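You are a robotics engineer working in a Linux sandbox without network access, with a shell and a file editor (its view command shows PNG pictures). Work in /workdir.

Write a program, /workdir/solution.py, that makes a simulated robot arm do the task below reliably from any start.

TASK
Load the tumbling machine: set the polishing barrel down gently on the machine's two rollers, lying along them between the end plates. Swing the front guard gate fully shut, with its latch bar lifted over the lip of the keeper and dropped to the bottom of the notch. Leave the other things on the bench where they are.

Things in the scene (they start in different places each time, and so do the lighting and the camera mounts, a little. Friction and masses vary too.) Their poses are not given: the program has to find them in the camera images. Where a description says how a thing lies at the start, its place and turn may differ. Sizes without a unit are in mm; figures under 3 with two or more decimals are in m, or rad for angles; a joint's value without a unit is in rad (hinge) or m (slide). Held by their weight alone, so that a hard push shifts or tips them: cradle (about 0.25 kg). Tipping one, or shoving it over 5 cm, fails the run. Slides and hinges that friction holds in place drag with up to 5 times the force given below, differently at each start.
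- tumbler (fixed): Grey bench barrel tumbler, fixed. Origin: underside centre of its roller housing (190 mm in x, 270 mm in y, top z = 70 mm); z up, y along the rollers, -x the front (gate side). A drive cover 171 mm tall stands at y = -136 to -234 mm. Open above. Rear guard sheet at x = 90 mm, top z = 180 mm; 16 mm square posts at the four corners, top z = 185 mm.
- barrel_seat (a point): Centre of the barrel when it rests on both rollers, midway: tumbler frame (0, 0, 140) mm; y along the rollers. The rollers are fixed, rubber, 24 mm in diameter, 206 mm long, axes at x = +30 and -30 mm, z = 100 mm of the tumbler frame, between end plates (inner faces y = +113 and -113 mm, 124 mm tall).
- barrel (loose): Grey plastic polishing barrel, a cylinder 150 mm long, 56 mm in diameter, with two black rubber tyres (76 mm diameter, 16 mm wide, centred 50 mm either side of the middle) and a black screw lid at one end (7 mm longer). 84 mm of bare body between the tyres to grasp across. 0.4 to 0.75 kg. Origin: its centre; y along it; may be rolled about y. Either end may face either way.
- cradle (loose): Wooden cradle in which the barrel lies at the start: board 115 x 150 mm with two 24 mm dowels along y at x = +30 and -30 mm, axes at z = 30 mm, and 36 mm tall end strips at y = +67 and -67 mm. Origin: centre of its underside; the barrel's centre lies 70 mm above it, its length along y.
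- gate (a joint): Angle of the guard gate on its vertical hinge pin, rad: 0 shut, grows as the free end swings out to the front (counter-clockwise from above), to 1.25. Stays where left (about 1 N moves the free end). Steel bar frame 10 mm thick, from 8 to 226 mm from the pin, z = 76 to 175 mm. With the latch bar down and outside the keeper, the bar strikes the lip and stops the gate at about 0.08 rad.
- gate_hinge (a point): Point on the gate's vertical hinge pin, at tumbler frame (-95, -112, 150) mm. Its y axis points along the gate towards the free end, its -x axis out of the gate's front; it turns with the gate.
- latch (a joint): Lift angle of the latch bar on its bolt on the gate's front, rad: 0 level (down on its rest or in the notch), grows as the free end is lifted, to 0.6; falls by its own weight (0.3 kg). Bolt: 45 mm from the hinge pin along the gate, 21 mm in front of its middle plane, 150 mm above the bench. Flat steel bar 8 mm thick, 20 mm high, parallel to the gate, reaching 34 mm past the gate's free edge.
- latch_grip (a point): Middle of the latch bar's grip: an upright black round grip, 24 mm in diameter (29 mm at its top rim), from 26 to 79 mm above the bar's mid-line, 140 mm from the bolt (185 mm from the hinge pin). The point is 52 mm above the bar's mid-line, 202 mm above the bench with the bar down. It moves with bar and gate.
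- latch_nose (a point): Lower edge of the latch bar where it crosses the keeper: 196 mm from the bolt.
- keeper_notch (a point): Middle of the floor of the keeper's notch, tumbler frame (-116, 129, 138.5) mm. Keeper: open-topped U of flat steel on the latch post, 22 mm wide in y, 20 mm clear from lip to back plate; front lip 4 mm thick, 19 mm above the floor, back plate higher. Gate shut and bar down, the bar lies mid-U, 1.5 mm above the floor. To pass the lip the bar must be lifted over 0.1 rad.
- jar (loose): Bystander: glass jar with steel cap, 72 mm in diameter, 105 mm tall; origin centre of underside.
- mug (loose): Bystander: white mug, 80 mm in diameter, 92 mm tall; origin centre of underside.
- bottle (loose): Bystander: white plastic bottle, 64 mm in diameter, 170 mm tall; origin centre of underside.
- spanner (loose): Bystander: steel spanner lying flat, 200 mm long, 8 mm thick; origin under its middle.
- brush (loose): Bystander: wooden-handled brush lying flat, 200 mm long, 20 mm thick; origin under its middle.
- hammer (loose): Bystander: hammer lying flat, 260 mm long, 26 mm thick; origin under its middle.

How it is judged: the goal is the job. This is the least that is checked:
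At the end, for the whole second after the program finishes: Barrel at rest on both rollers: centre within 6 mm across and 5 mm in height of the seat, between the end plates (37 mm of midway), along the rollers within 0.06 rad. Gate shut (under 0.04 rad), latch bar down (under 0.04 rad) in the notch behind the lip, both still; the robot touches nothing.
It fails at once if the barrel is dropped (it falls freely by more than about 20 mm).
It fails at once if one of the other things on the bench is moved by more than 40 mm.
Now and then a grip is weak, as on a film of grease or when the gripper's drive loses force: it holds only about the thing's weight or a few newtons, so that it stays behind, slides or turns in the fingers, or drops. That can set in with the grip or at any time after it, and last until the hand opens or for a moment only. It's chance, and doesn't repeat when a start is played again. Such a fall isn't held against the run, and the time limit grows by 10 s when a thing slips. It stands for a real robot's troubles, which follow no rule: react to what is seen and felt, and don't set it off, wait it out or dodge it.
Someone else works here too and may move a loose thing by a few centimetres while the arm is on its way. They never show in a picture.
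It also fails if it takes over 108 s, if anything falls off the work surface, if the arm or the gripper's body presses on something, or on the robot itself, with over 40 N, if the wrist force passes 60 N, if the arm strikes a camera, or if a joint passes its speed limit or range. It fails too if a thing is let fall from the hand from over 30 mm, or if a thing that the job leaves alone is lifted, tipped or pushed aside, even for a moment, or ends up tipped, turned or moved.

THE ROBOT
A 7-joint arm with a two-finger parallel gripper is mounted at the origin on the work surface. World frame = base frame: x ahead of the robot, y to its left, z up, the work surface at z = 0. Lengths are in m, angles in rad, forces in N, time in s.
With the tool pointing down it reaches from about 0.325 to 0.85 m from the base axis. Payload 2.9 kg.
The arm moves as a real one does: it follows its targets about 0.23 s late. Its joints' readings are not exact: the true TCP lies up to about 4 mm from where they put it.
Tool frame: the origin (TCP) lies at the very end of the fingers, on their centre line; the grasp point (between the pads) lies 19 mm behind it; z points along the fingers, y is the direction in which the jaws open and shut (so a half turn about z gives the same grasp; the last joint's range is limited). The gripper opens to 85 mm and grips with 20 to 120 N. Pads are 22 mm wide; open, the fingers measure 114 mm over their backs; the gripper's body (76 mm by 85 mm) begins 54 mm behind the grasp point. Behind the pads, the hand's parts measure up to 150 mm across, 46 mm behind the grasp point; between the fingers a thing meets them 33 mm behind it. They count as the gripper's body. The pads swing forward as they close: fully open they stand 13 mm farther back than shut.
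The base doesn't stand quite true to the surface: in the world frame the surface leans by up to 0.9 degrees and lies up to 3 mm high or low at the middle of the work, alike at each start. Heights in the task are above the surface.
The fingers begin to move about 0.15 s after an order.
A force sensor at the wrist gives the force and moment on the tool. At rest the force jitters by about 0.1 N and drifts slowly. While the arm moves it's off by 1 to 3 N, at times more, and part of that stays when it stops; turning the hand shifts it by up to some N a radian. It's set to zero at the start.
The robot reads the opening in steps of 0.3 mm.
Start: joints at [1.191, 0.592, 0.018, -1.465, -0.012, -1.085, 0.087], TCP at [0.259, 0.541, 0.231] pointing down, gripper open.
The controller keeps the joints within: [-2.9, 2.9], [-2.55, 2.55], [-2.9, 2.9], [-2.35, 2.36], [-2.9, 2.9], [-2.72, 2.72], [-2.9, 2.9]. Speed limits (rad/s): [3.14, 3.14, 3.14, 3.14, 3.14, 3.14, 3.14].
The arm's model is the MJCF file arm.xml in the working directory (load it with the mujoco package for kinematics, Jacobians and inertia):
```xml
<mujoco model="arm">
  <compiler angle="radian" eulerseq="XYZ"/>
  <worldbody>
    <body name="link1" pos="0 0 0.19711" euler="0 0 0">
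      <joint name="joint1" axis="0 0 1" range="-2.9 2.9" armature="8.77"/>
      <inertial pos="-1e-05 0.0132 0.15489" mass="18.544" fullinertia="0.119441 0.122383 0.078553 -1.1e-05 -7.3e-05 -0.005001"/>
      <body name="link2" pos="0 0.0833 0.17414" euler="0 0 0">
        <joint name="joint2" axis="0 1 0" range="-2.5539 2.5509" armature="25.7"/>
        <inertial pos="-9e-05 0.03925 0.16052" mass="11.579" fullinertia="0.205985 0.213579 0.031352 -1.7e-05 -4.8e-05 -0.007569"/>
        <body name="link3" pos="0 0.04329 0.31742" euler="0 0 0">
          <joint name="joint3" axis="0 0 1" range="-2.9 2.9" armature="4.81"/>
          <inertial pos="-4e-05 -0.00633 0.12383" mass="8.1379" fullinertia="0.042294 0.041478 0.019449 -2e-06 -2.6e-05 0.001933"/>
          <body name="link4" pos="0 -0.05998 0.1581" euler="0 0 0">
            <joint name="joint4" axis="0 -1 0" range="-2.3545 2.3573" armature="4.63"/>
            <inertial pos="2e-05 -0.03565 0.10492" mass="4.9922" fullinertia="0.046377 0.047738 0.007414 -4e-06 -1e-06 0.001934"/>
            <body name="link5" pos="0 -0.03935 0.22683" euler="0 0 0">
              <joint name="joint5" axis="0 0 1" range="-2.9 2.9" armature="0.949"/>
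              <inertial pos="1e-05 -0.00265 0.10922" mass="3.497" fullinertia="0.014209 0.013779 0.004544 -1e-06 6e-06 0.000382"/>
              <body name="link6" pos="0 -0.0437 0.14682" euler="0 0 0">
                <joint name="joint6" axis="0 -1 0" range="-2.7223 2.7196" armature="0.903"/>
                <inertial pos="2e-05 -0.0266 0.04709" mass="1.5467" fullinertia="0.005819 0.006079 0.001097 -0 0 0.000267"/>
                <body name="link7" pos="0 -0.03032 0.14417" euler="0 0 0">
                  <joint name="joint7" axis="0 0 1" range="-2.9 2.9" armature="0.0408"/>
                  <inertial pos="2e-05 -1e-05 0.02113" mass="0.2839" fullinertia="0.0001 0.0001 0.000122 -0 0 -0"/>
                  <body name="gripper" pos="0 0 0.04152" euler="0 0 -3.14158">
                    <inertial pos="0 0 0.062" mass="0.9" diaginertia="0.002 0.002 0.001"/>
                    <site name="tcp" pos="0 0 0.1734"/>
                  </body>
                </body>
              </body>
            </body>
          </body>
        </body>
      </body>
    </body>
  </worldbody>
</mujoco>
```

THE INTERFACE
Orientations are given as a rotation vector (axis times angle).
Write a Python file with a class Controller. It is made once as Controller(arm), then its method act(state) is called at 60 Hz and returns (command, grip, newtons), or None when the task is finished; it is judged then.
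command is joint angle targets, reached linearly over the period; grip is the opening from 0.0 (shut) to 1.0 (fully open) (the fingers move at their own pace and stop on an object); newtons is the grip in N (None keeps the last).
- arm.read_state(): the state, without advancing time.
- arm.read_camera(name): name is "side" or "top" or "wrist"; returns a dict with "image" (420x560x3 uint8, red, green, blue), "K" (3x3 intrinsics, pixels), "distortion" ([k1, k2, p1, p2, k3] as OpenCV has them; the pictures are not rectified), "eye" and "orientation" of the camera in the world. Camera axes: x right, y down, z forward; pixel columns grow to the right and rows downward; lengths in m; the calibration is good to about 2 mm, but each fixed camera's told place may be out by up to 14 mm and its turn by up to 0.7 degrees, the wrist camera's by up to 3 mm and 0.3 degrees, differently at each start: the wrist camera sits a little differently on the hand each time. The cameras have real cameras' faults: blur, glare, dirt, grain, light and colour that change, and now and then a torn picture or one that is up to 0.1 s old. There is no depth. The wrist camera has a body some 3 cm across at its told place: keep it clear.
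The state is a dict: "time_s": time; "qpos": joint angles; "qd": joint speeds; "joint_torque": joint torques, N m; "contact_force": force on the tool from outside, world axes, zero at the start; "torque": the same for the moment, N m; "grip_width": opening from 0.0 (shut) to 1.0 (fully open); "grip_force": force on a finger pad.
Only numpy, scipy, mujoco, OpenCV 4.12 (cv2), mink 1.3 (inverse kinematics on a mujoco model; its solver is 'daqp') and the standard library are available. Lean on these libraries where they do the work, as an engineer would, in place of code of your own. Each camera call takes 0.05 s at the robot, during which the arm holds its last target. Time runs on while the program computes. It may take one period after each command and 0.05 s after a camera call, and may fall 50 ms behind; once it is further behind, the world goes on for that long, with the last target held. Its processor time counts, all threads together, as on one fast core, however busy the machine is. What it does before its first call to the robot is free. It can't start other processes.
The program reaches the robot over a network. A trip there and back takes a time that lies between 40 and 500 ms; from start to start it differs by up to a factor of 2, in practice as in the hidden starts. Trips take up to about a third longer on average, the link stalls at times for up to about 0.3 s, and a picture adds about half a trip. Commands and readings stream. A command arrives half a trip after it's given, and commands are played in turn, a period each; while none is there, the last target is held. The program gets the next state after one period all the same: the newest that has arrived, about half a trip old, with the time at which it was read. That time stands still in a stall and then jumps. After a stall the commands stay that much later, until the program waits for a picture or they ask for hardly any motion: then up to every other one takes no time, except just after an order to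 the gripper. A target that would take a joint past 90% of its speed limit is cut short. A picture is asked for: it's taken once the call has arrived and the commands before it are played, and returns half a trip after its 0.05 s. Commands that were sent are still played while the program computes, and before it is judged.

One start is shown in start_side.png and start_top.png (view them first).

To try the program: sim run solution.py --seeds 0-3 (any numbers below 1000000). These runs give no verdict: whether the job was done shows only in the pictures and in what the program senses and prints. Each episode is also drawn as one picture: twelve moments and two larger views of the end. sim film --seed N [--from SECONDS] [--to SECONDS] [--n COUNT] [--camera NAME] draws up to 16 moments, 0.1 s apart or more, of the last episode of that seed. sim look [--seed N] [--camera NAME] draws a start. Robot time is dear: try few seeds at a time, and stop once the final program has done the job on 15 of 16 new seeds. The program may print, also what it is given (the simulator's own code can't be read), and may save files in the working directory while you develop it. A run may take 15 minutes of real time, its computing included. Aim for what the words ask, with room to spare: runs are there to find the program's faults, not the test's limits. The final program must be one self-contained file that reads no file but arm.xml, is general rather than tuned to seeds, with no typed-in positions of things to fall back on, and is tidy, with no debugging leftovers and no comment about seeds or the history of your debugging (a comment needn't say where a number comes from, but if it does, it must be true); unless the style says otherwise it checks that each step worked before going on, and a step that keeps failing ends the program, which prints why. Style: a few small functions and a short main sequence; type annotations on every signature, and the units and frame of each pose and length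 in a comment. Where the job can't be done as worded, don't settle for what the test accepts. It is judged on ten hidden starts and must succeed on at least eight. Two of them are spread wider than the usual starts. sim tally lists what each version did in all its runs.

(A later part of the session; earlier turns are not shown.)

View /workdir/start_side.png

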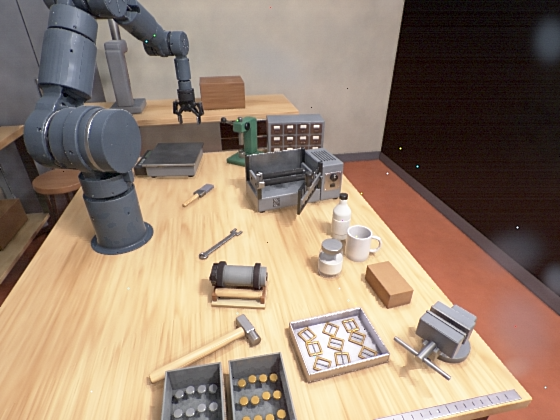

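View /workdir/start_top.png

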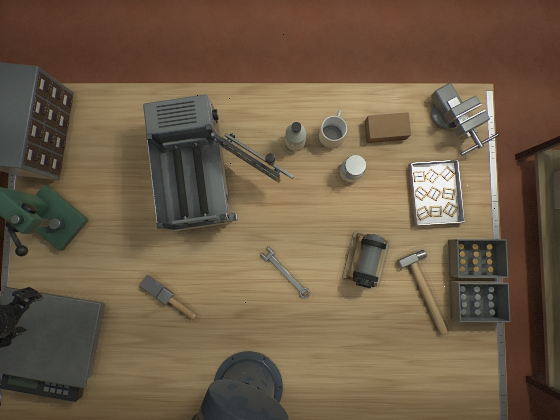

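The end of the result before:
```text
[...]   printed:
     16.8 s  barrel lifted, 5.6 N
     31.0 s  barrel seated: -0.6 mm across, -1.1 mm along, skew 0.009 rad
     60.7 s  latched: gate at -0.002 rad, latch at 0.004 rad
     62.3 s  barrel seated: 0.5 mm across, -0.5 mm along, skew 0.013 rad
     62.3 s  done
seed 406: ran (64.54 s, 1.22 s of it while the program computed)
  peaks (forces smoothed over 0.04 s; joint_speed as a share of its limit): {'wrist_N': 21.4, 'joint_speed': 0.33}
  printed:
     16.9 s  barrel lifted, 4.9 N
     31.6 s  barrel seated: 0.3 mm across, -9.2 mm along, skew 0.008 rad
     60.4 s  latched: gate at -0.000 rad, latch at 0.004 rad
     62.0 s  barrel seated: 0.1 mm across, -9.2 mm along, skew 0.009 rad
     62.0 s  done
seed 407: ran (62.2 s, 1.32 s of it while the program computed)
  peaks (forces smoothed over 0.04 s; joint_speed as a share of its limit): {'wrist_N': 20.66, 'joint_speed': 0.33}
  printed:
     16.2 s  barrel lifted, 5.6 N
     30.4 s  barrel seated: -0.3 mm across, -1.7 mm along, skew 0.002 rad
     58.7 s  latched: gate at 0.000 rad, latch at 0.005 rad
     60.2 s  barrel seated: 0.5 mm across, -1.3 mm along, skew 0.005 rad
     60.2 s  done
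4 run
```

```bash
cd /workdir && md5sum solution.py && sim run solution.py --seeds 408-411 > d/final2.out 2>&1; cat d/final2.out
```

```text
8a9495ec3f0c00eb05bdf166e485a6f6  solution.py
seed 408: ran (63.46 s, 1.77 s of it while the program computed)
  peaks (forces smoothed over 0.04 s; joint_speed as a share of its limit): {'wrist_N': 26.24, 'joint_speed': 0.31}
  printed:
     17.7 s  barrel lifted, 5.4 N
     33.1 s  barrel seated: -0.2 mm across, -1.2 mm along, skew 0.005 rad
     59.5 s  latched: gate at -0.000 rad, latch at 0.007 rad
     61.1 s  barrel seated: 0.2 mm across, -0.8 mm along, skew 0.007 rad
     61.1 s  done
seed 409: ran (65.28 s, 1.67 s of it while the program computed)
  peaks (forces smoothed over 0.04 s; joint_speed as a share of its limit): {'wrist_N': 25.01, 'joint_speed': 0.33}
  printed:
     18.1 s  barrel lifted, 4.6 N
     32.8 s  barrel seated: -0.1 mm across, -1.0 mm along, skew 0.009 rad
     61.1 s  latched: gate at -0.003 rad, latch at 0.003 rad
     62.8 s  barrel seated: 0.2 mm across, -0.4 mm along, skew 0.008 rad
     62.8 s  done
seed 410: ran (63.25 s, 1.7 s of it while the program computed)
  peaks (forces smoothed over 0.04 s; joint_speed as a share of its limit): {'wrist_N': 19.82, 'joint_speed': 0.28}
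  printed:
     17.6 s  barrel lifted, 5.4 N
     32.5 s  barrel seated: -0.6 mm across, -2.8 mm along, skew 0.001 rad
     59.3 s  latched: gate at -0.001 rad, latch at 0.006 rad
     60.8 s  barrel seated: 0.4 mm across, -2.2 mm along, skew 0.007 rad
     60.8 s  done
seed 411: ran (84.07 s, 1.77 s of it while the program computed)
  peaks (forces smoothed over 0.04 s; joint_speed as a share of its limit): {'wrist_N': 22.15, 'joint_speed': 0.33}
  printed:
     28.9 s  setback: the grip on the barrel is weak
     40.5 s  barrel lifted, 4.4 N
     54.5 s  barrel seated: -0.5 mm across, -1.6 mm along, skew 0.001 rad
     80.5 s  latched: gate at -0.002 rad, latch at 0.014 rad
     82.0 s  barrel seated: 0.5 mm across, -0.8 mm along, skew 0.008 rad
     82.0 s  done
seed 408 drawn, picture: /workdir/pics/film_82_408.png
seed 409 drawn, picture: /workdir/pics/film_82_409.png
seed 410 drawn, picture: /workdir/pics/film_82_410.png
seed 411 drawn, picture: /workdir/pics/film_82_411.png
4 run
```

```bash
cd /workdir && sim run solution.py --seeds 412-415 > d/final3.out 2>&1; cat d/final3.out
```

View /workdir/pics/film_82_411.png

```text
seed 412: ran (62.34 s, 1.67 s of it while the program computed)
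  peaks (forces smoothed over 0.04 s; joint_speed as a share of its limit): {'wrist_N': 19.77, 'joint_speed': 0.3}
  printed:
     16.9 s  barrel lifted, 6.5 N
     31.7 s  barrel seated: -0.4 mm across, -2.0 mm along, skew 0.003 rad
     58.5 s  latched: gate at -0.002 rad, latch at 0.010 rad
     60.1 s  barrel seated: 0.5 mm across, -0.8 mm along, skew 0.005 rad
     60.1 s  done
seed 413: ran (59.48 s, 1.72 s of it while the program computed)
  peaks (forces smoothed over 0.04 s; joint_speed as a share of its limit): {'wrist_N': 25.25, 'joint_speed': 0.31}
  printed:
     15.7 s  barrel lifted, 5.3 N
     29.9 s  barrel seated: -0.6 mm across, -2.3 mm along, skew 0.009 rad
     56.1 s  latched: gate at -0.001 rad, latch at 0.008 rad
     57.5 s  barrel seated: 0.7 mm across, -2.2 mm along, skew 0.011 rad
     57.5 s  done
seed 414: ran (61.48 s, 1.85 s of it while the program computed)
  peaks (forces smoothed over 0.04 s; joint_speed as a share of its limit): {'wrist_N': 17.76, 'joint_speed': 0.31}
  printed:
     17.0 s  barrel lifted, 4.3 N
     31.5 s  barrel seated: -0.5 mm across, -2.4 mm along, skew 0.018 rad
     57.7 s  latched: gate at -0.003 rad, latch at 0.011 rad
     59.2 s  barrel seated: 0.3 mm across, -2.2 mm along, skew 0.011 rad
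     59.2 s  done
seed 415: ran (62.58 s, 1.77 s of it while the program computed)
  peaks (forces smoothed over 0.04 s; joint_speed as a share of its limit): {'wrist_N': 19.1, 'joint_speed': 0.33}
  printed:
     16.5 s  barrel lifted, 4.9 N
     30.8 s  barrel seated: -0.2 mm across, -2.2 mm along, skew 0.001 rad
     59.0 s  latched: gate at 0.000 rad, latch at 0.005 rad
     60.5 s  barrel seated: 0.4 mm across, -2.1 mm along, skew 0.005 rad
     60.5 s  done
seed 412 drawn, picture: /workdir/pics/film_86_412.png
seed 413 drawn, picture: /workdir/pics/film_86_413.png
seed 414 drawn, picture: /workdir/pics/film_86_414.png
seed 415 drawn, picture: /workdir/pics/film_86_415.png
4 run
```

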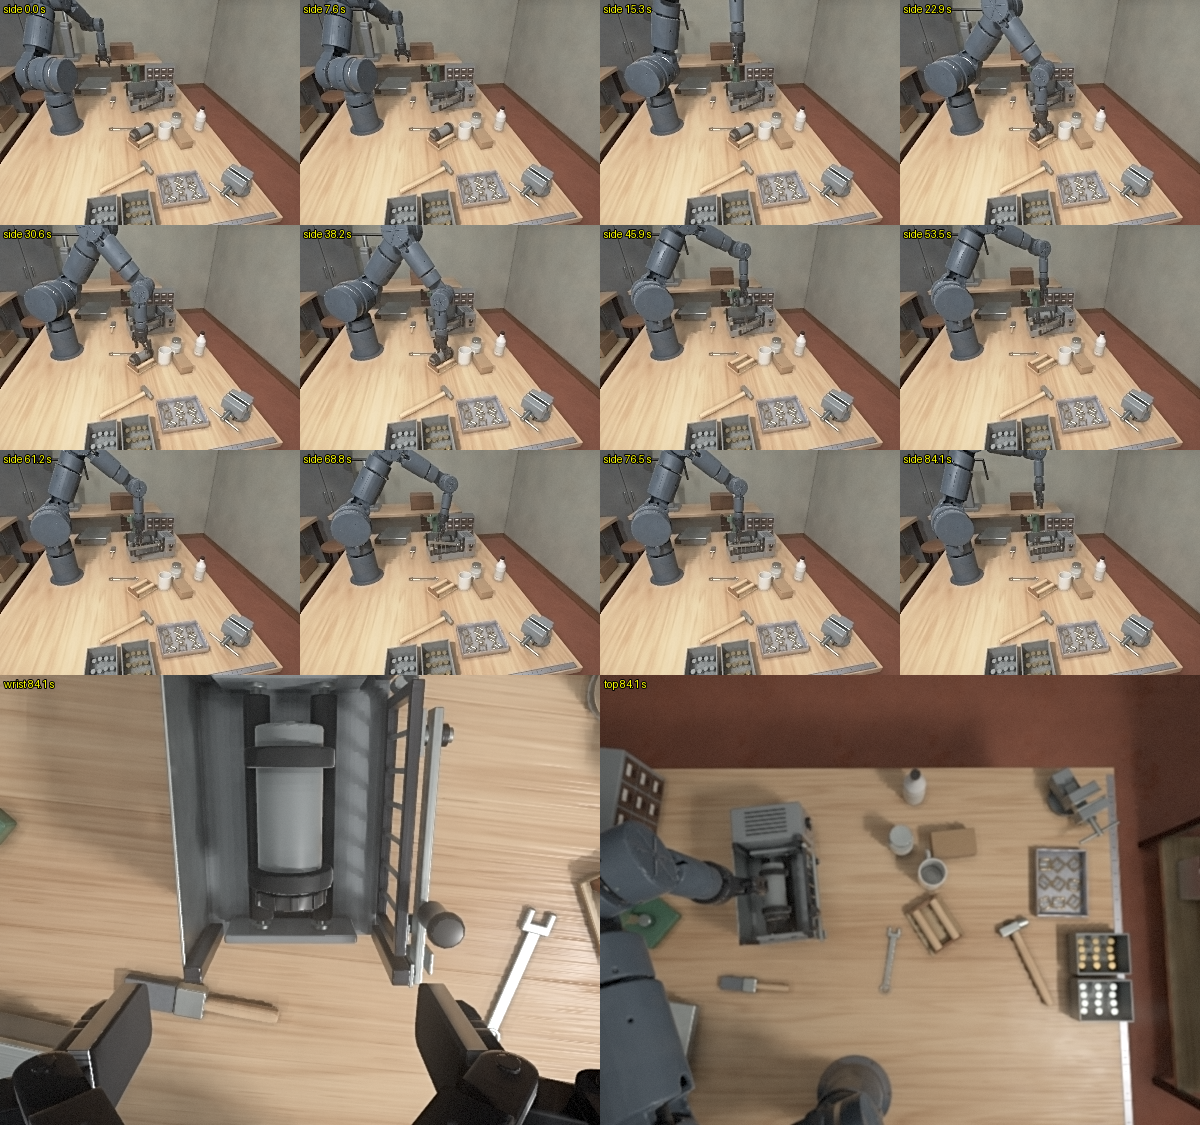

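```bash
cd /workdir && python -c "
import cv2,glob,numpy as np,os
W=[];S=[]
for s in range(400,416):
    f=max(glob.glob(f'pics/film_*_{s}.png'),key=os.path.getmtime)
    im=cv2.imread(f)
    w=cv2.resize(im[675:1125,100:550],(400,400)); cv2.putText(w,str(s),(5,25),0,0.8,(0,255,255),2); W.append(w)
    a=im[0:225,0:300]; b=im[450:675,900:1200]
    p=np.hstack([a,b]).copy(); cv2.putText(p,str(s),(5,215),0,0.7,(0,255,255),2); S.append(p)
cv2.imwrite('d/ends.png',np.vstack([np.hstack(W[i:i+4]) for i in range(0,16,4)]))
S+= [np.zeros_like(S[0])]*2
cv2.imwrite('d/sides.png',np.vstack([np.hstack(S[i:i+3]) for i in range(0,18,3)]))
"; sim tally | tail -40; cat d/final1.out | grep -v drawn
```

View /workdir/d/ends.png

View /workdir/d/sides.png

```text
versions 1-15: 28 runs
version 16, f1.py: 1 runs, on seeds 27; peak wrist force 22 N, highest fall 127 mm, largest shift of a thing to be left alone 4 mm
version 17, solution.py: 8 runs, on seeds 100-107; peak wrist force 34 N, highest fall 0 mm, largest shift of a thing to be left alone 4 mm
version 18, dev.py: 3 runs, on seeds 101,103,106; peak wrist force 33 N, highest fall 0 mm, largest shift of a thing to be left alone 2 mm
version 19, dev.py: 2 runs, on seeds 101,106; peak wrist force 24 N, highest fall 0 mm, largest shift of a thing to be left alone 1 mm
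version 20, solution.py: 8 runs, on seeds 200-207; peak wrist force 31 N, highest fall 0 mm, largest shift of a thing to be left alone 2 mm
version 21, dev.py: 4 runs, on seeds 200,203-204,206; peak wrist force 27 N, highest fall 0 mm, largest shift of a thing to be left alone 1 mm
version 22, solution.py: 8 runs, on seeds 300-307; peak wrist force 42 N, highest fall 0 mm, largest shift of a thing to be left alone 3 mm
version 23, dev.py: 1 runs, on seeds 302; peak wrist force 43 N, highest fall 0 mm, largest shift of a thing to be left alone 1 mm
version 24, dev.py: 3 runs, on seeds 301-302,306; peak wrist force 58 N, highest fall 0 mm, largest shift of a thing to be left alone 2 mm
version 25, dev.py: 3 runs, on seeds 301-302,306; peak wrist force 30 N, highest fall 0 mm, largest shift of a thing to be left alone 2 mm
version 26, f1.py: 1 runs, on seeds 305; peak wrist force 29 N, highest fall 0 mm, largest shift of a thing to be left alone 1 mm
version 27, solution.py as it stands: 16 runs, on seeds 400-415; peak wrist force 29 N, highest fall 1 mm, largest shift of a thing to be left alone 7 mm
seed 400: ran (64.03 s, 1.29 s of it while the program computed)
  peaks (forces smoothed over 0.04 s; joint_speed as a share of its limit): {'wrist_N': 20.48, 'joint_speed': 0.33}
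  printed:
     17.4 s  barrel lifted, 6.0 N
     32.6 s  barrel seated: -0.5 mm across, -1.4 mm along, skew 0.007 rad
     59.9 s  latched: gate at 0.000 rad, latch at 0.006 rad
     61.6 s  barrel seated: 0.7 mm across, -1.2 mm along, skew 0.006 rad
     61.6 s  done
seed 401: ran (63.87 s, 1.4 s of it while the program computed)
  peaks (forces smoothed over 0.04 s; joint_speed as a share of its limit): {'wrist_N': 22.46, 'joint_speed': 0.3}
  printed:
     17.0 s  barrel lifted, 5.9 N
     32.6 s  barrel seated: -0.3 mm across, -2.2 mm along, skew 0.014 rad
     59.9 s  latched: gate at 0.000 rad, latch at 0.009 rad
     61.5 s  barrel seated: 0.5 mm across, -1.6 mm along, skew 0.002 rad
     61.5 s  done
seed 402: ran (64.24 s, 1.43 s of it while the program computed)
  peaks (forces smoothed over 0.04 s; joint_speed as a share of its limit): {'wrist_N': 21.05, 'joint_speed': 0.29}
  printed:
     17.4 s  barrel lifted, 5.6 N
     33.0 s  barrel seated: -0.5 mm across, -2.9 mm along, skew 0.008 rad
     60.1 s  latched: gate at -0.003 rad, latch at 0.005 rad
     61.7 s  barrel seated: 0.3 mm across, -2.6 mm along, skew 0.009 rad
     61.7 s  done
seed 403: ran (66.62 s, 1.32 s of it while the program computed)
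  peaks (forces smoothed over 0.04 s; joint_speed as a share of its limit): {'wrist_N': 27.22, 'joint_speed': 0.29}
  printed:
     17.6 s  barrel lifted, 6.6 N
     33.1 s  barrel seated: 0.2 mm across, -2.0 mm along, skew 0.002 rad
     62.4 s  latched: gate at -0.001 rad, latch at 0.008 rad
     64.1 s  barrel seated: 0.3 mm across, -1.5 mm along, skew 0.005 rad
     64.1 s  done
4 run
seed 404: ran (77.72 s, 1.25 s of it while the program computed)
  peaks (forces smoothed over 0.04 s; joint_speed as a share of its limit): {'wrist_N': 20.58, 'joint_speed': 0.33}
  printed:
     16.7 s  setback: the barrel stayed behind
     29.5 s  barrel lifted, 6.4 N
     43.5 s  barrel seated: -0.2 mm across, -2.4 mm along, skew 0.012 rad
     73.4 s  latched: gate at -0.002 rad, latch at 0.006 rad
     75.2 s  barrel seated: -0.0 mm across, -2.2 mm along, skew 0.007 rad
     75.2 s  done
seed 405: ran (64.76 s, 1.25 s of it while the program computed)
  peaks (forces smoothed over 0.04 s; joint_speed as a share of its limit): {'wrist_N': 29.13, 'joint_speed': 0.33}
  printed:
     16.8 s  barrel lifted, 5.6 N
     31.0 s  barrel seated: -0.6 mm across, -1.1 mm along, skew 0.009 rad
     60.7 s  latched: gate at -0.002 rad, latch at 0.004 rad
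     62.3 s  barrel seated: 0.5 mm across, -0.5 mm along, skew 0.013 rad
     62.3 s  done
seed 406: ran (64.54 s, 1.22 s of it while the program computed)
  peaks (forces smoothed over 0.04 s; joint_speed as a share of its limit): {'wrist_N': 21.4, 'joint_speed': 0.33}
  printed:
     16.9 s  barrel lifted, 4.9 N
     31.6 s  barrel seated: 0.3 mm across, -9.2 mm along, skew 0.008 rad
     60.4 s  latched: gate at -0.000 rad, latch at 0.004 rad
     62.0 s  barrel seated: 0.1 mm across, -9.2 mm along, skew 0.009 rad
     62.0 s  done
seed 407: ran (62.2 s, 1.32 s of it while the program computed)
  peaks (forces smoothed over 0.04 s; joint_speed as a share of its limit): {'wrist_N': 20.66, 'joint_speed': 0.33}
  printed:
     16.2 s  barrel lifted, 5.6 N
     30.4 s  barrel seated: -0.3 mm across, -1.7 mm along, skew 0.002 rad
     58.7 s  latched: gate at 0.000 rad, latch at 0.005 rad
     60.2 s  barrel seated: 0.5 mm across, -1.3 mm along, skew 0.005 rad
     60.2 s  done
4 run
```

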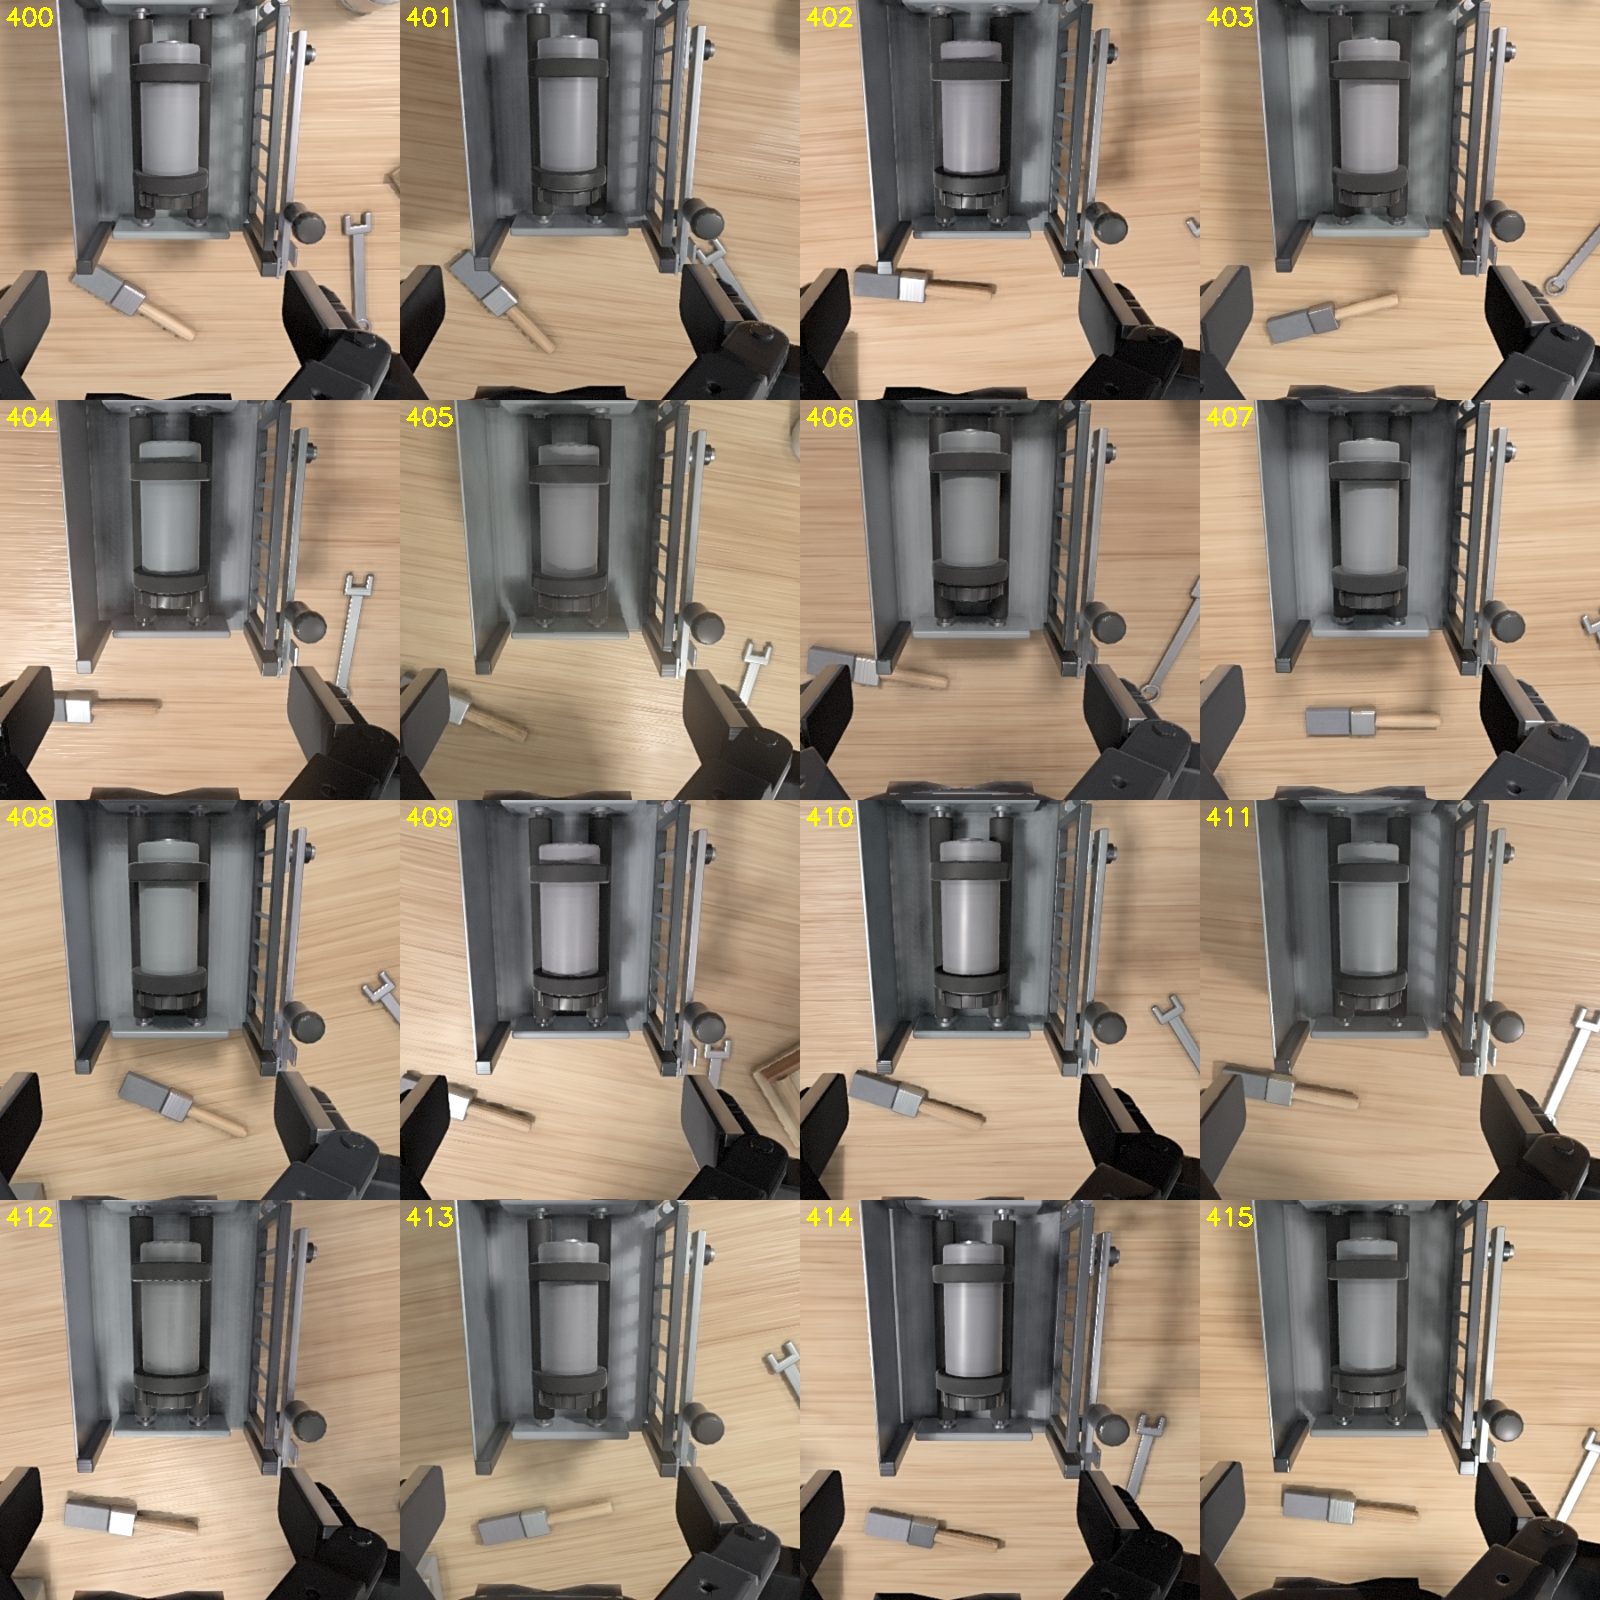

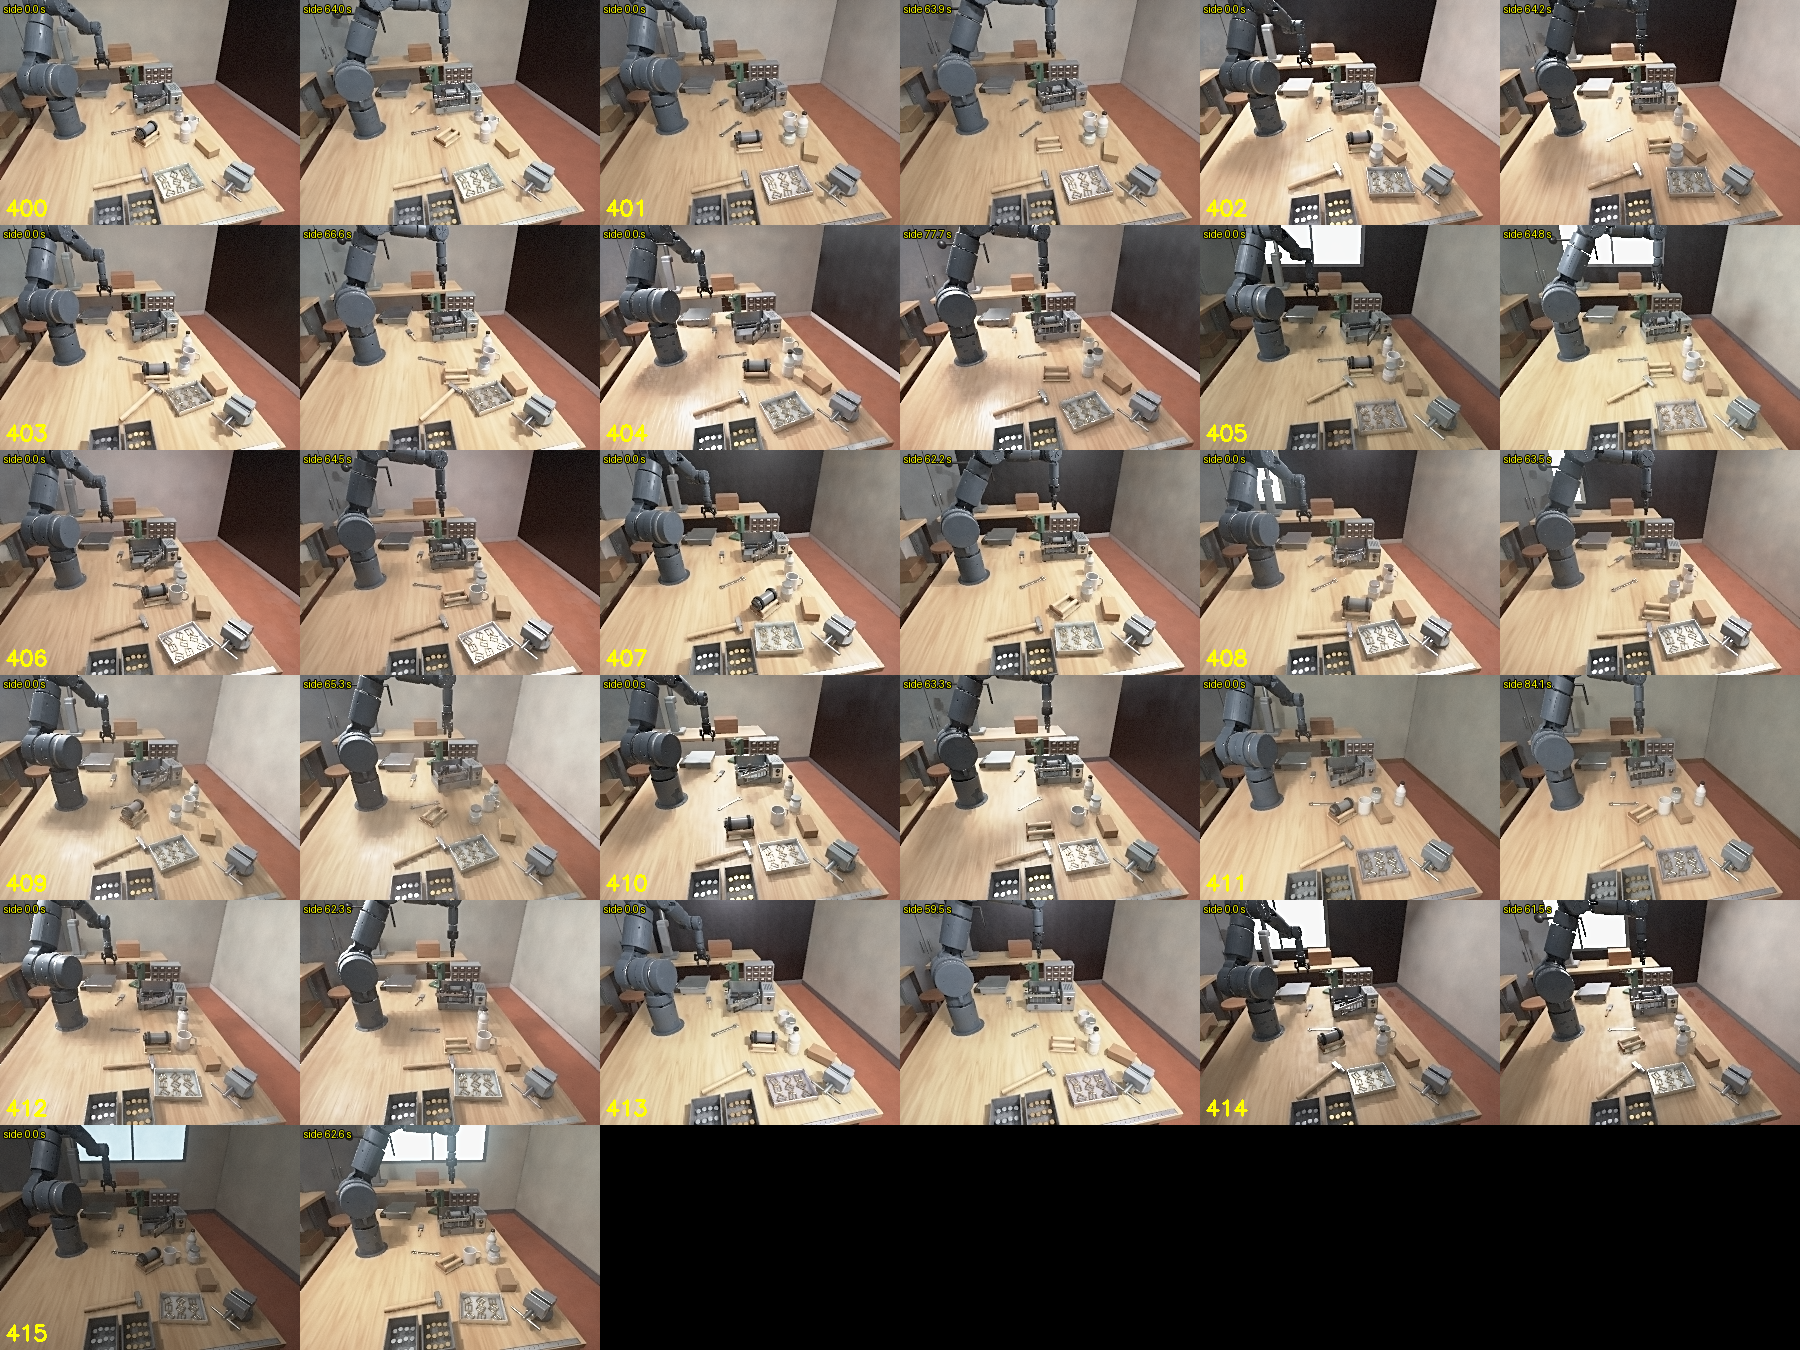

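```bash
cd /workdir && sim tally | head -5; sim film --seed 406 --camera top --n 2; sim film --seed 411 --camera top --from 0 --to 30 --n 16
```

```text
versions 1-15: 28 runs
version 16, f1.py: 1 runs, on seeds 27; peak wrist force 22 N, highest fall 127 mm, largest shift of a thing to be left alone 4 mm
version 17, solution.py: 8 runs, on seeds 100-107; peak wrist force 34 N, highest fall 0 mm, largest shift of a thing to be left alone 4 mm
version 18, dev.py: 3 runs, on seeds 101,103,106; peak wrist force 33 N, highest fall 0 mm, largest shift of a thing to be left alone 2 mm
version 19, dev.py: 2 runs, on seeds 101,106; peak wrist force 24 N, highest fall 0 mm, largest shift of a thing to be left alone 1 mm
picture: /workdir/pics/part_1_406.png
picture: /workdir/pics/part_2_411.png
```

View /workdir/pics/part_1_406.png

View /workdir/pics/part_2_411.png

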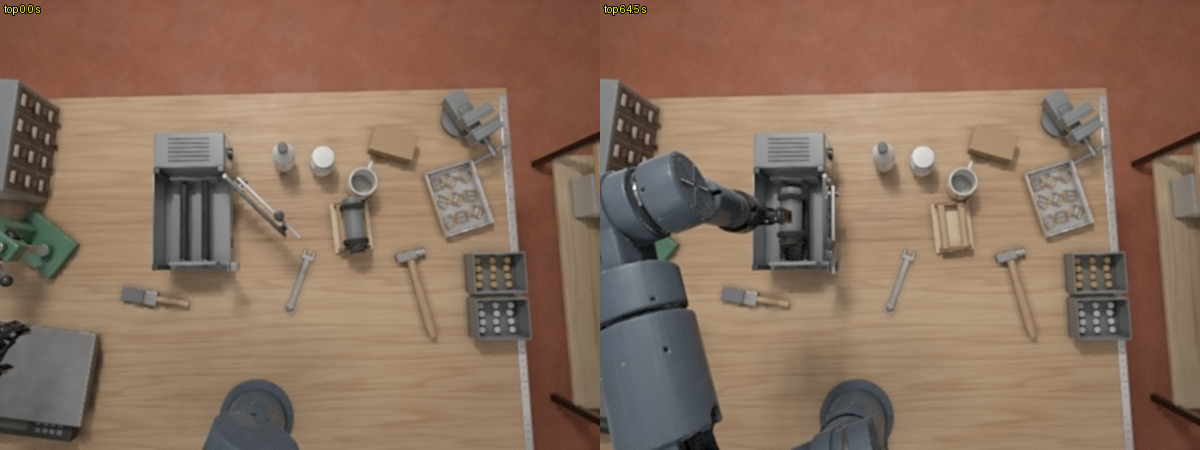

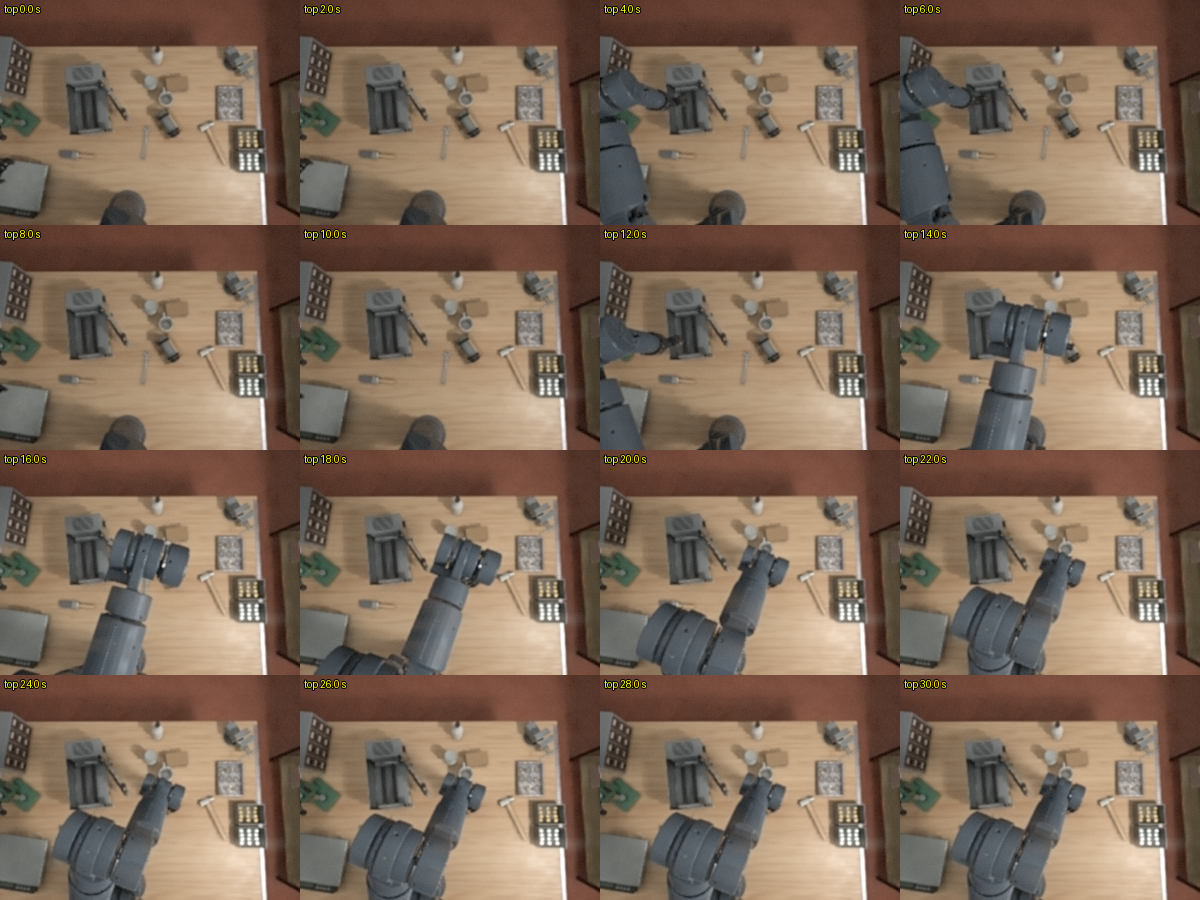

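```bash
cd /workdir && for s in $(seq 400 415); do sim film --seed $s --camera top --n 2; done >/dev/null; python -c "
import cv2,glob,numpy as np,os
T=[]
for s in range(400,416):
    f=max(glob.glob(f'pics/part_*_{s}.png'),key=os.path.getmtime)
    im=cv2.imread(f,0).astype(np.float32)
    def n(x):
        x=np.log(cv2.GaussianBlur(x,(0,0),0.8)+10); return x-cv2.GaussianBlur(x,(0,0),8)
    a=n(im[:,:600]);b=n(im[:,600:])
    d=np.clip(128+300*(b-a),0,255).astype(np.uint8)[90:350,230:490]
    d=cv2.resize(d,(400,400)); cv2.putText(d,str(s),(5,25),0,0.8,255,2); T.append(d)
cv2.imwrite('d/diff.png',np.vstack([np.hstack(T[i:i+4]) for i in range(0,16,4)]))
"
```

View /workdir/d/diff.png

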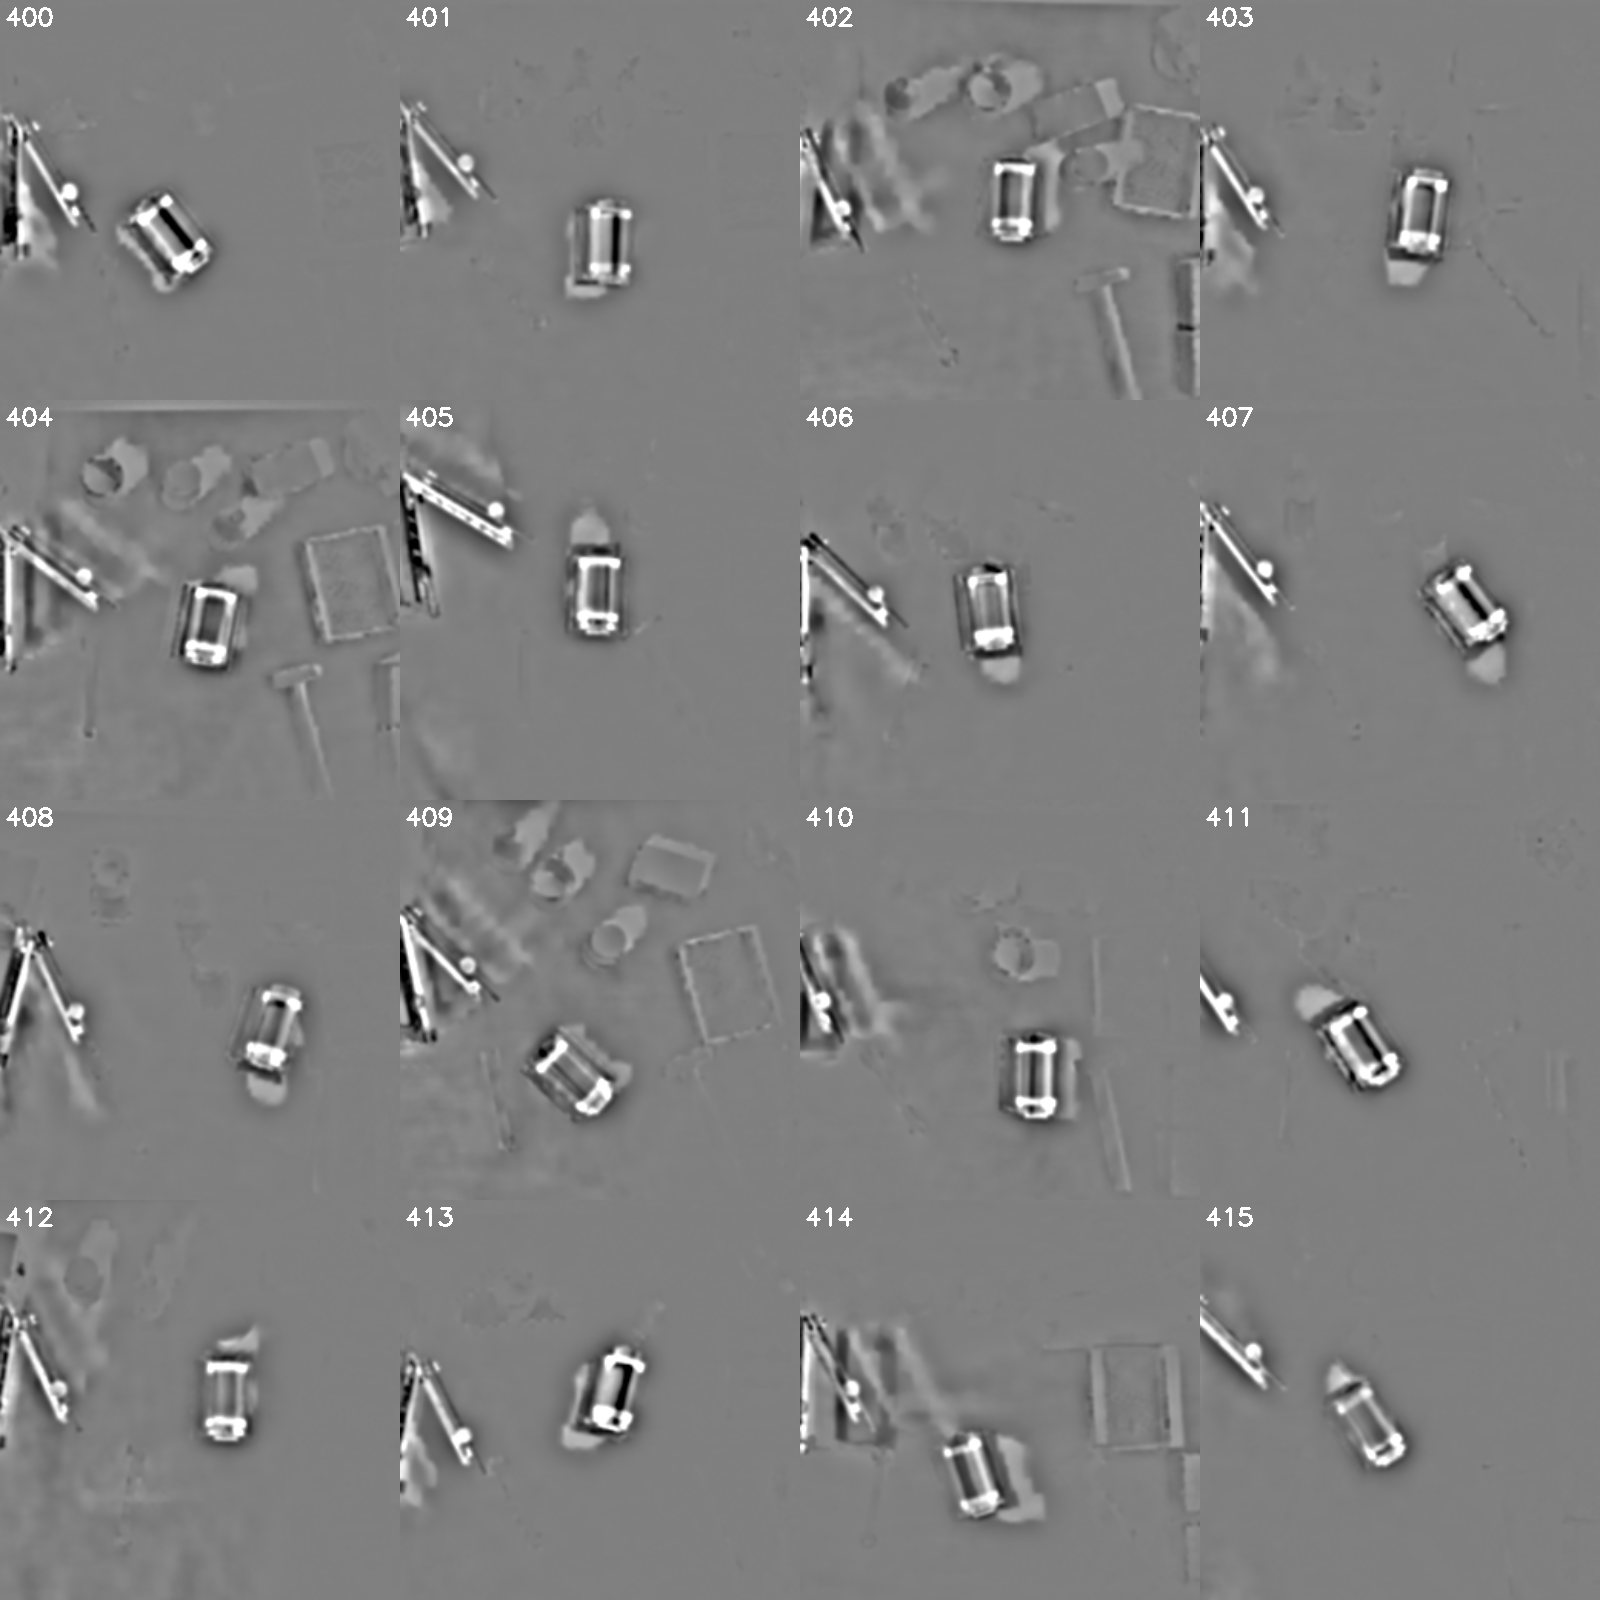

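```bash
cd /workdir && sim film --seed 406 --camera wrist --from 9 --to 18 --n 12; sim film --seed 411 --camera wrist --from 20 --to 42 --n 16
```

```text
picture: /workdir/pics/part_19_406.png
picture: /workdir/pics/part_20_411.png
```

View /workdir/pics/part_19_406.png

View /workdir/pics/part_20_411.png

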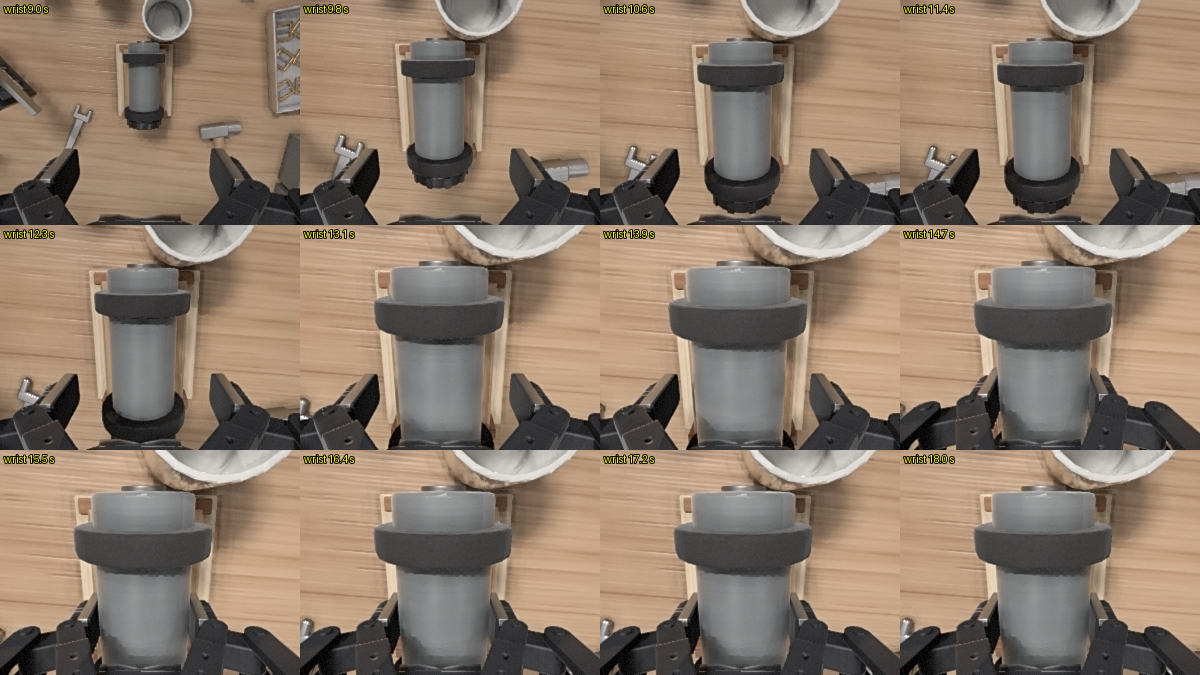

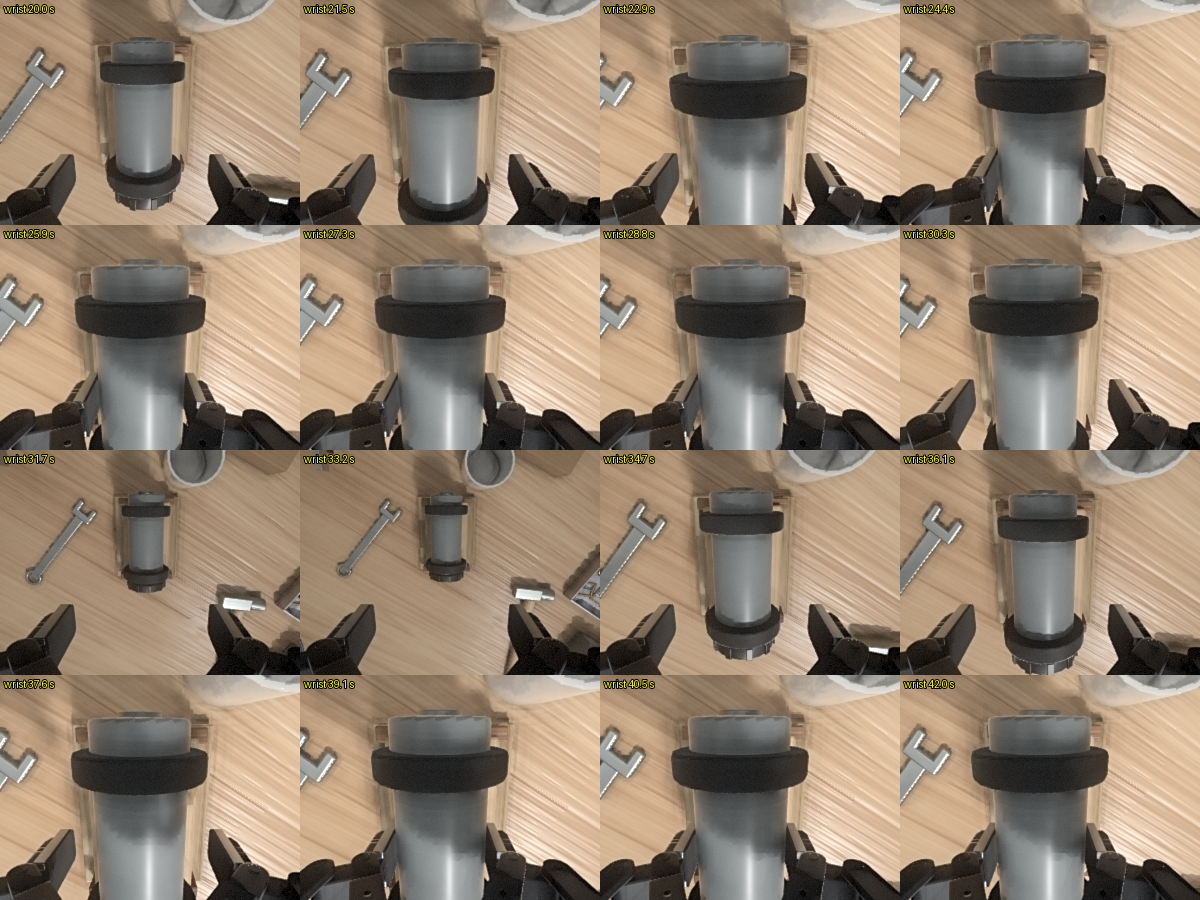

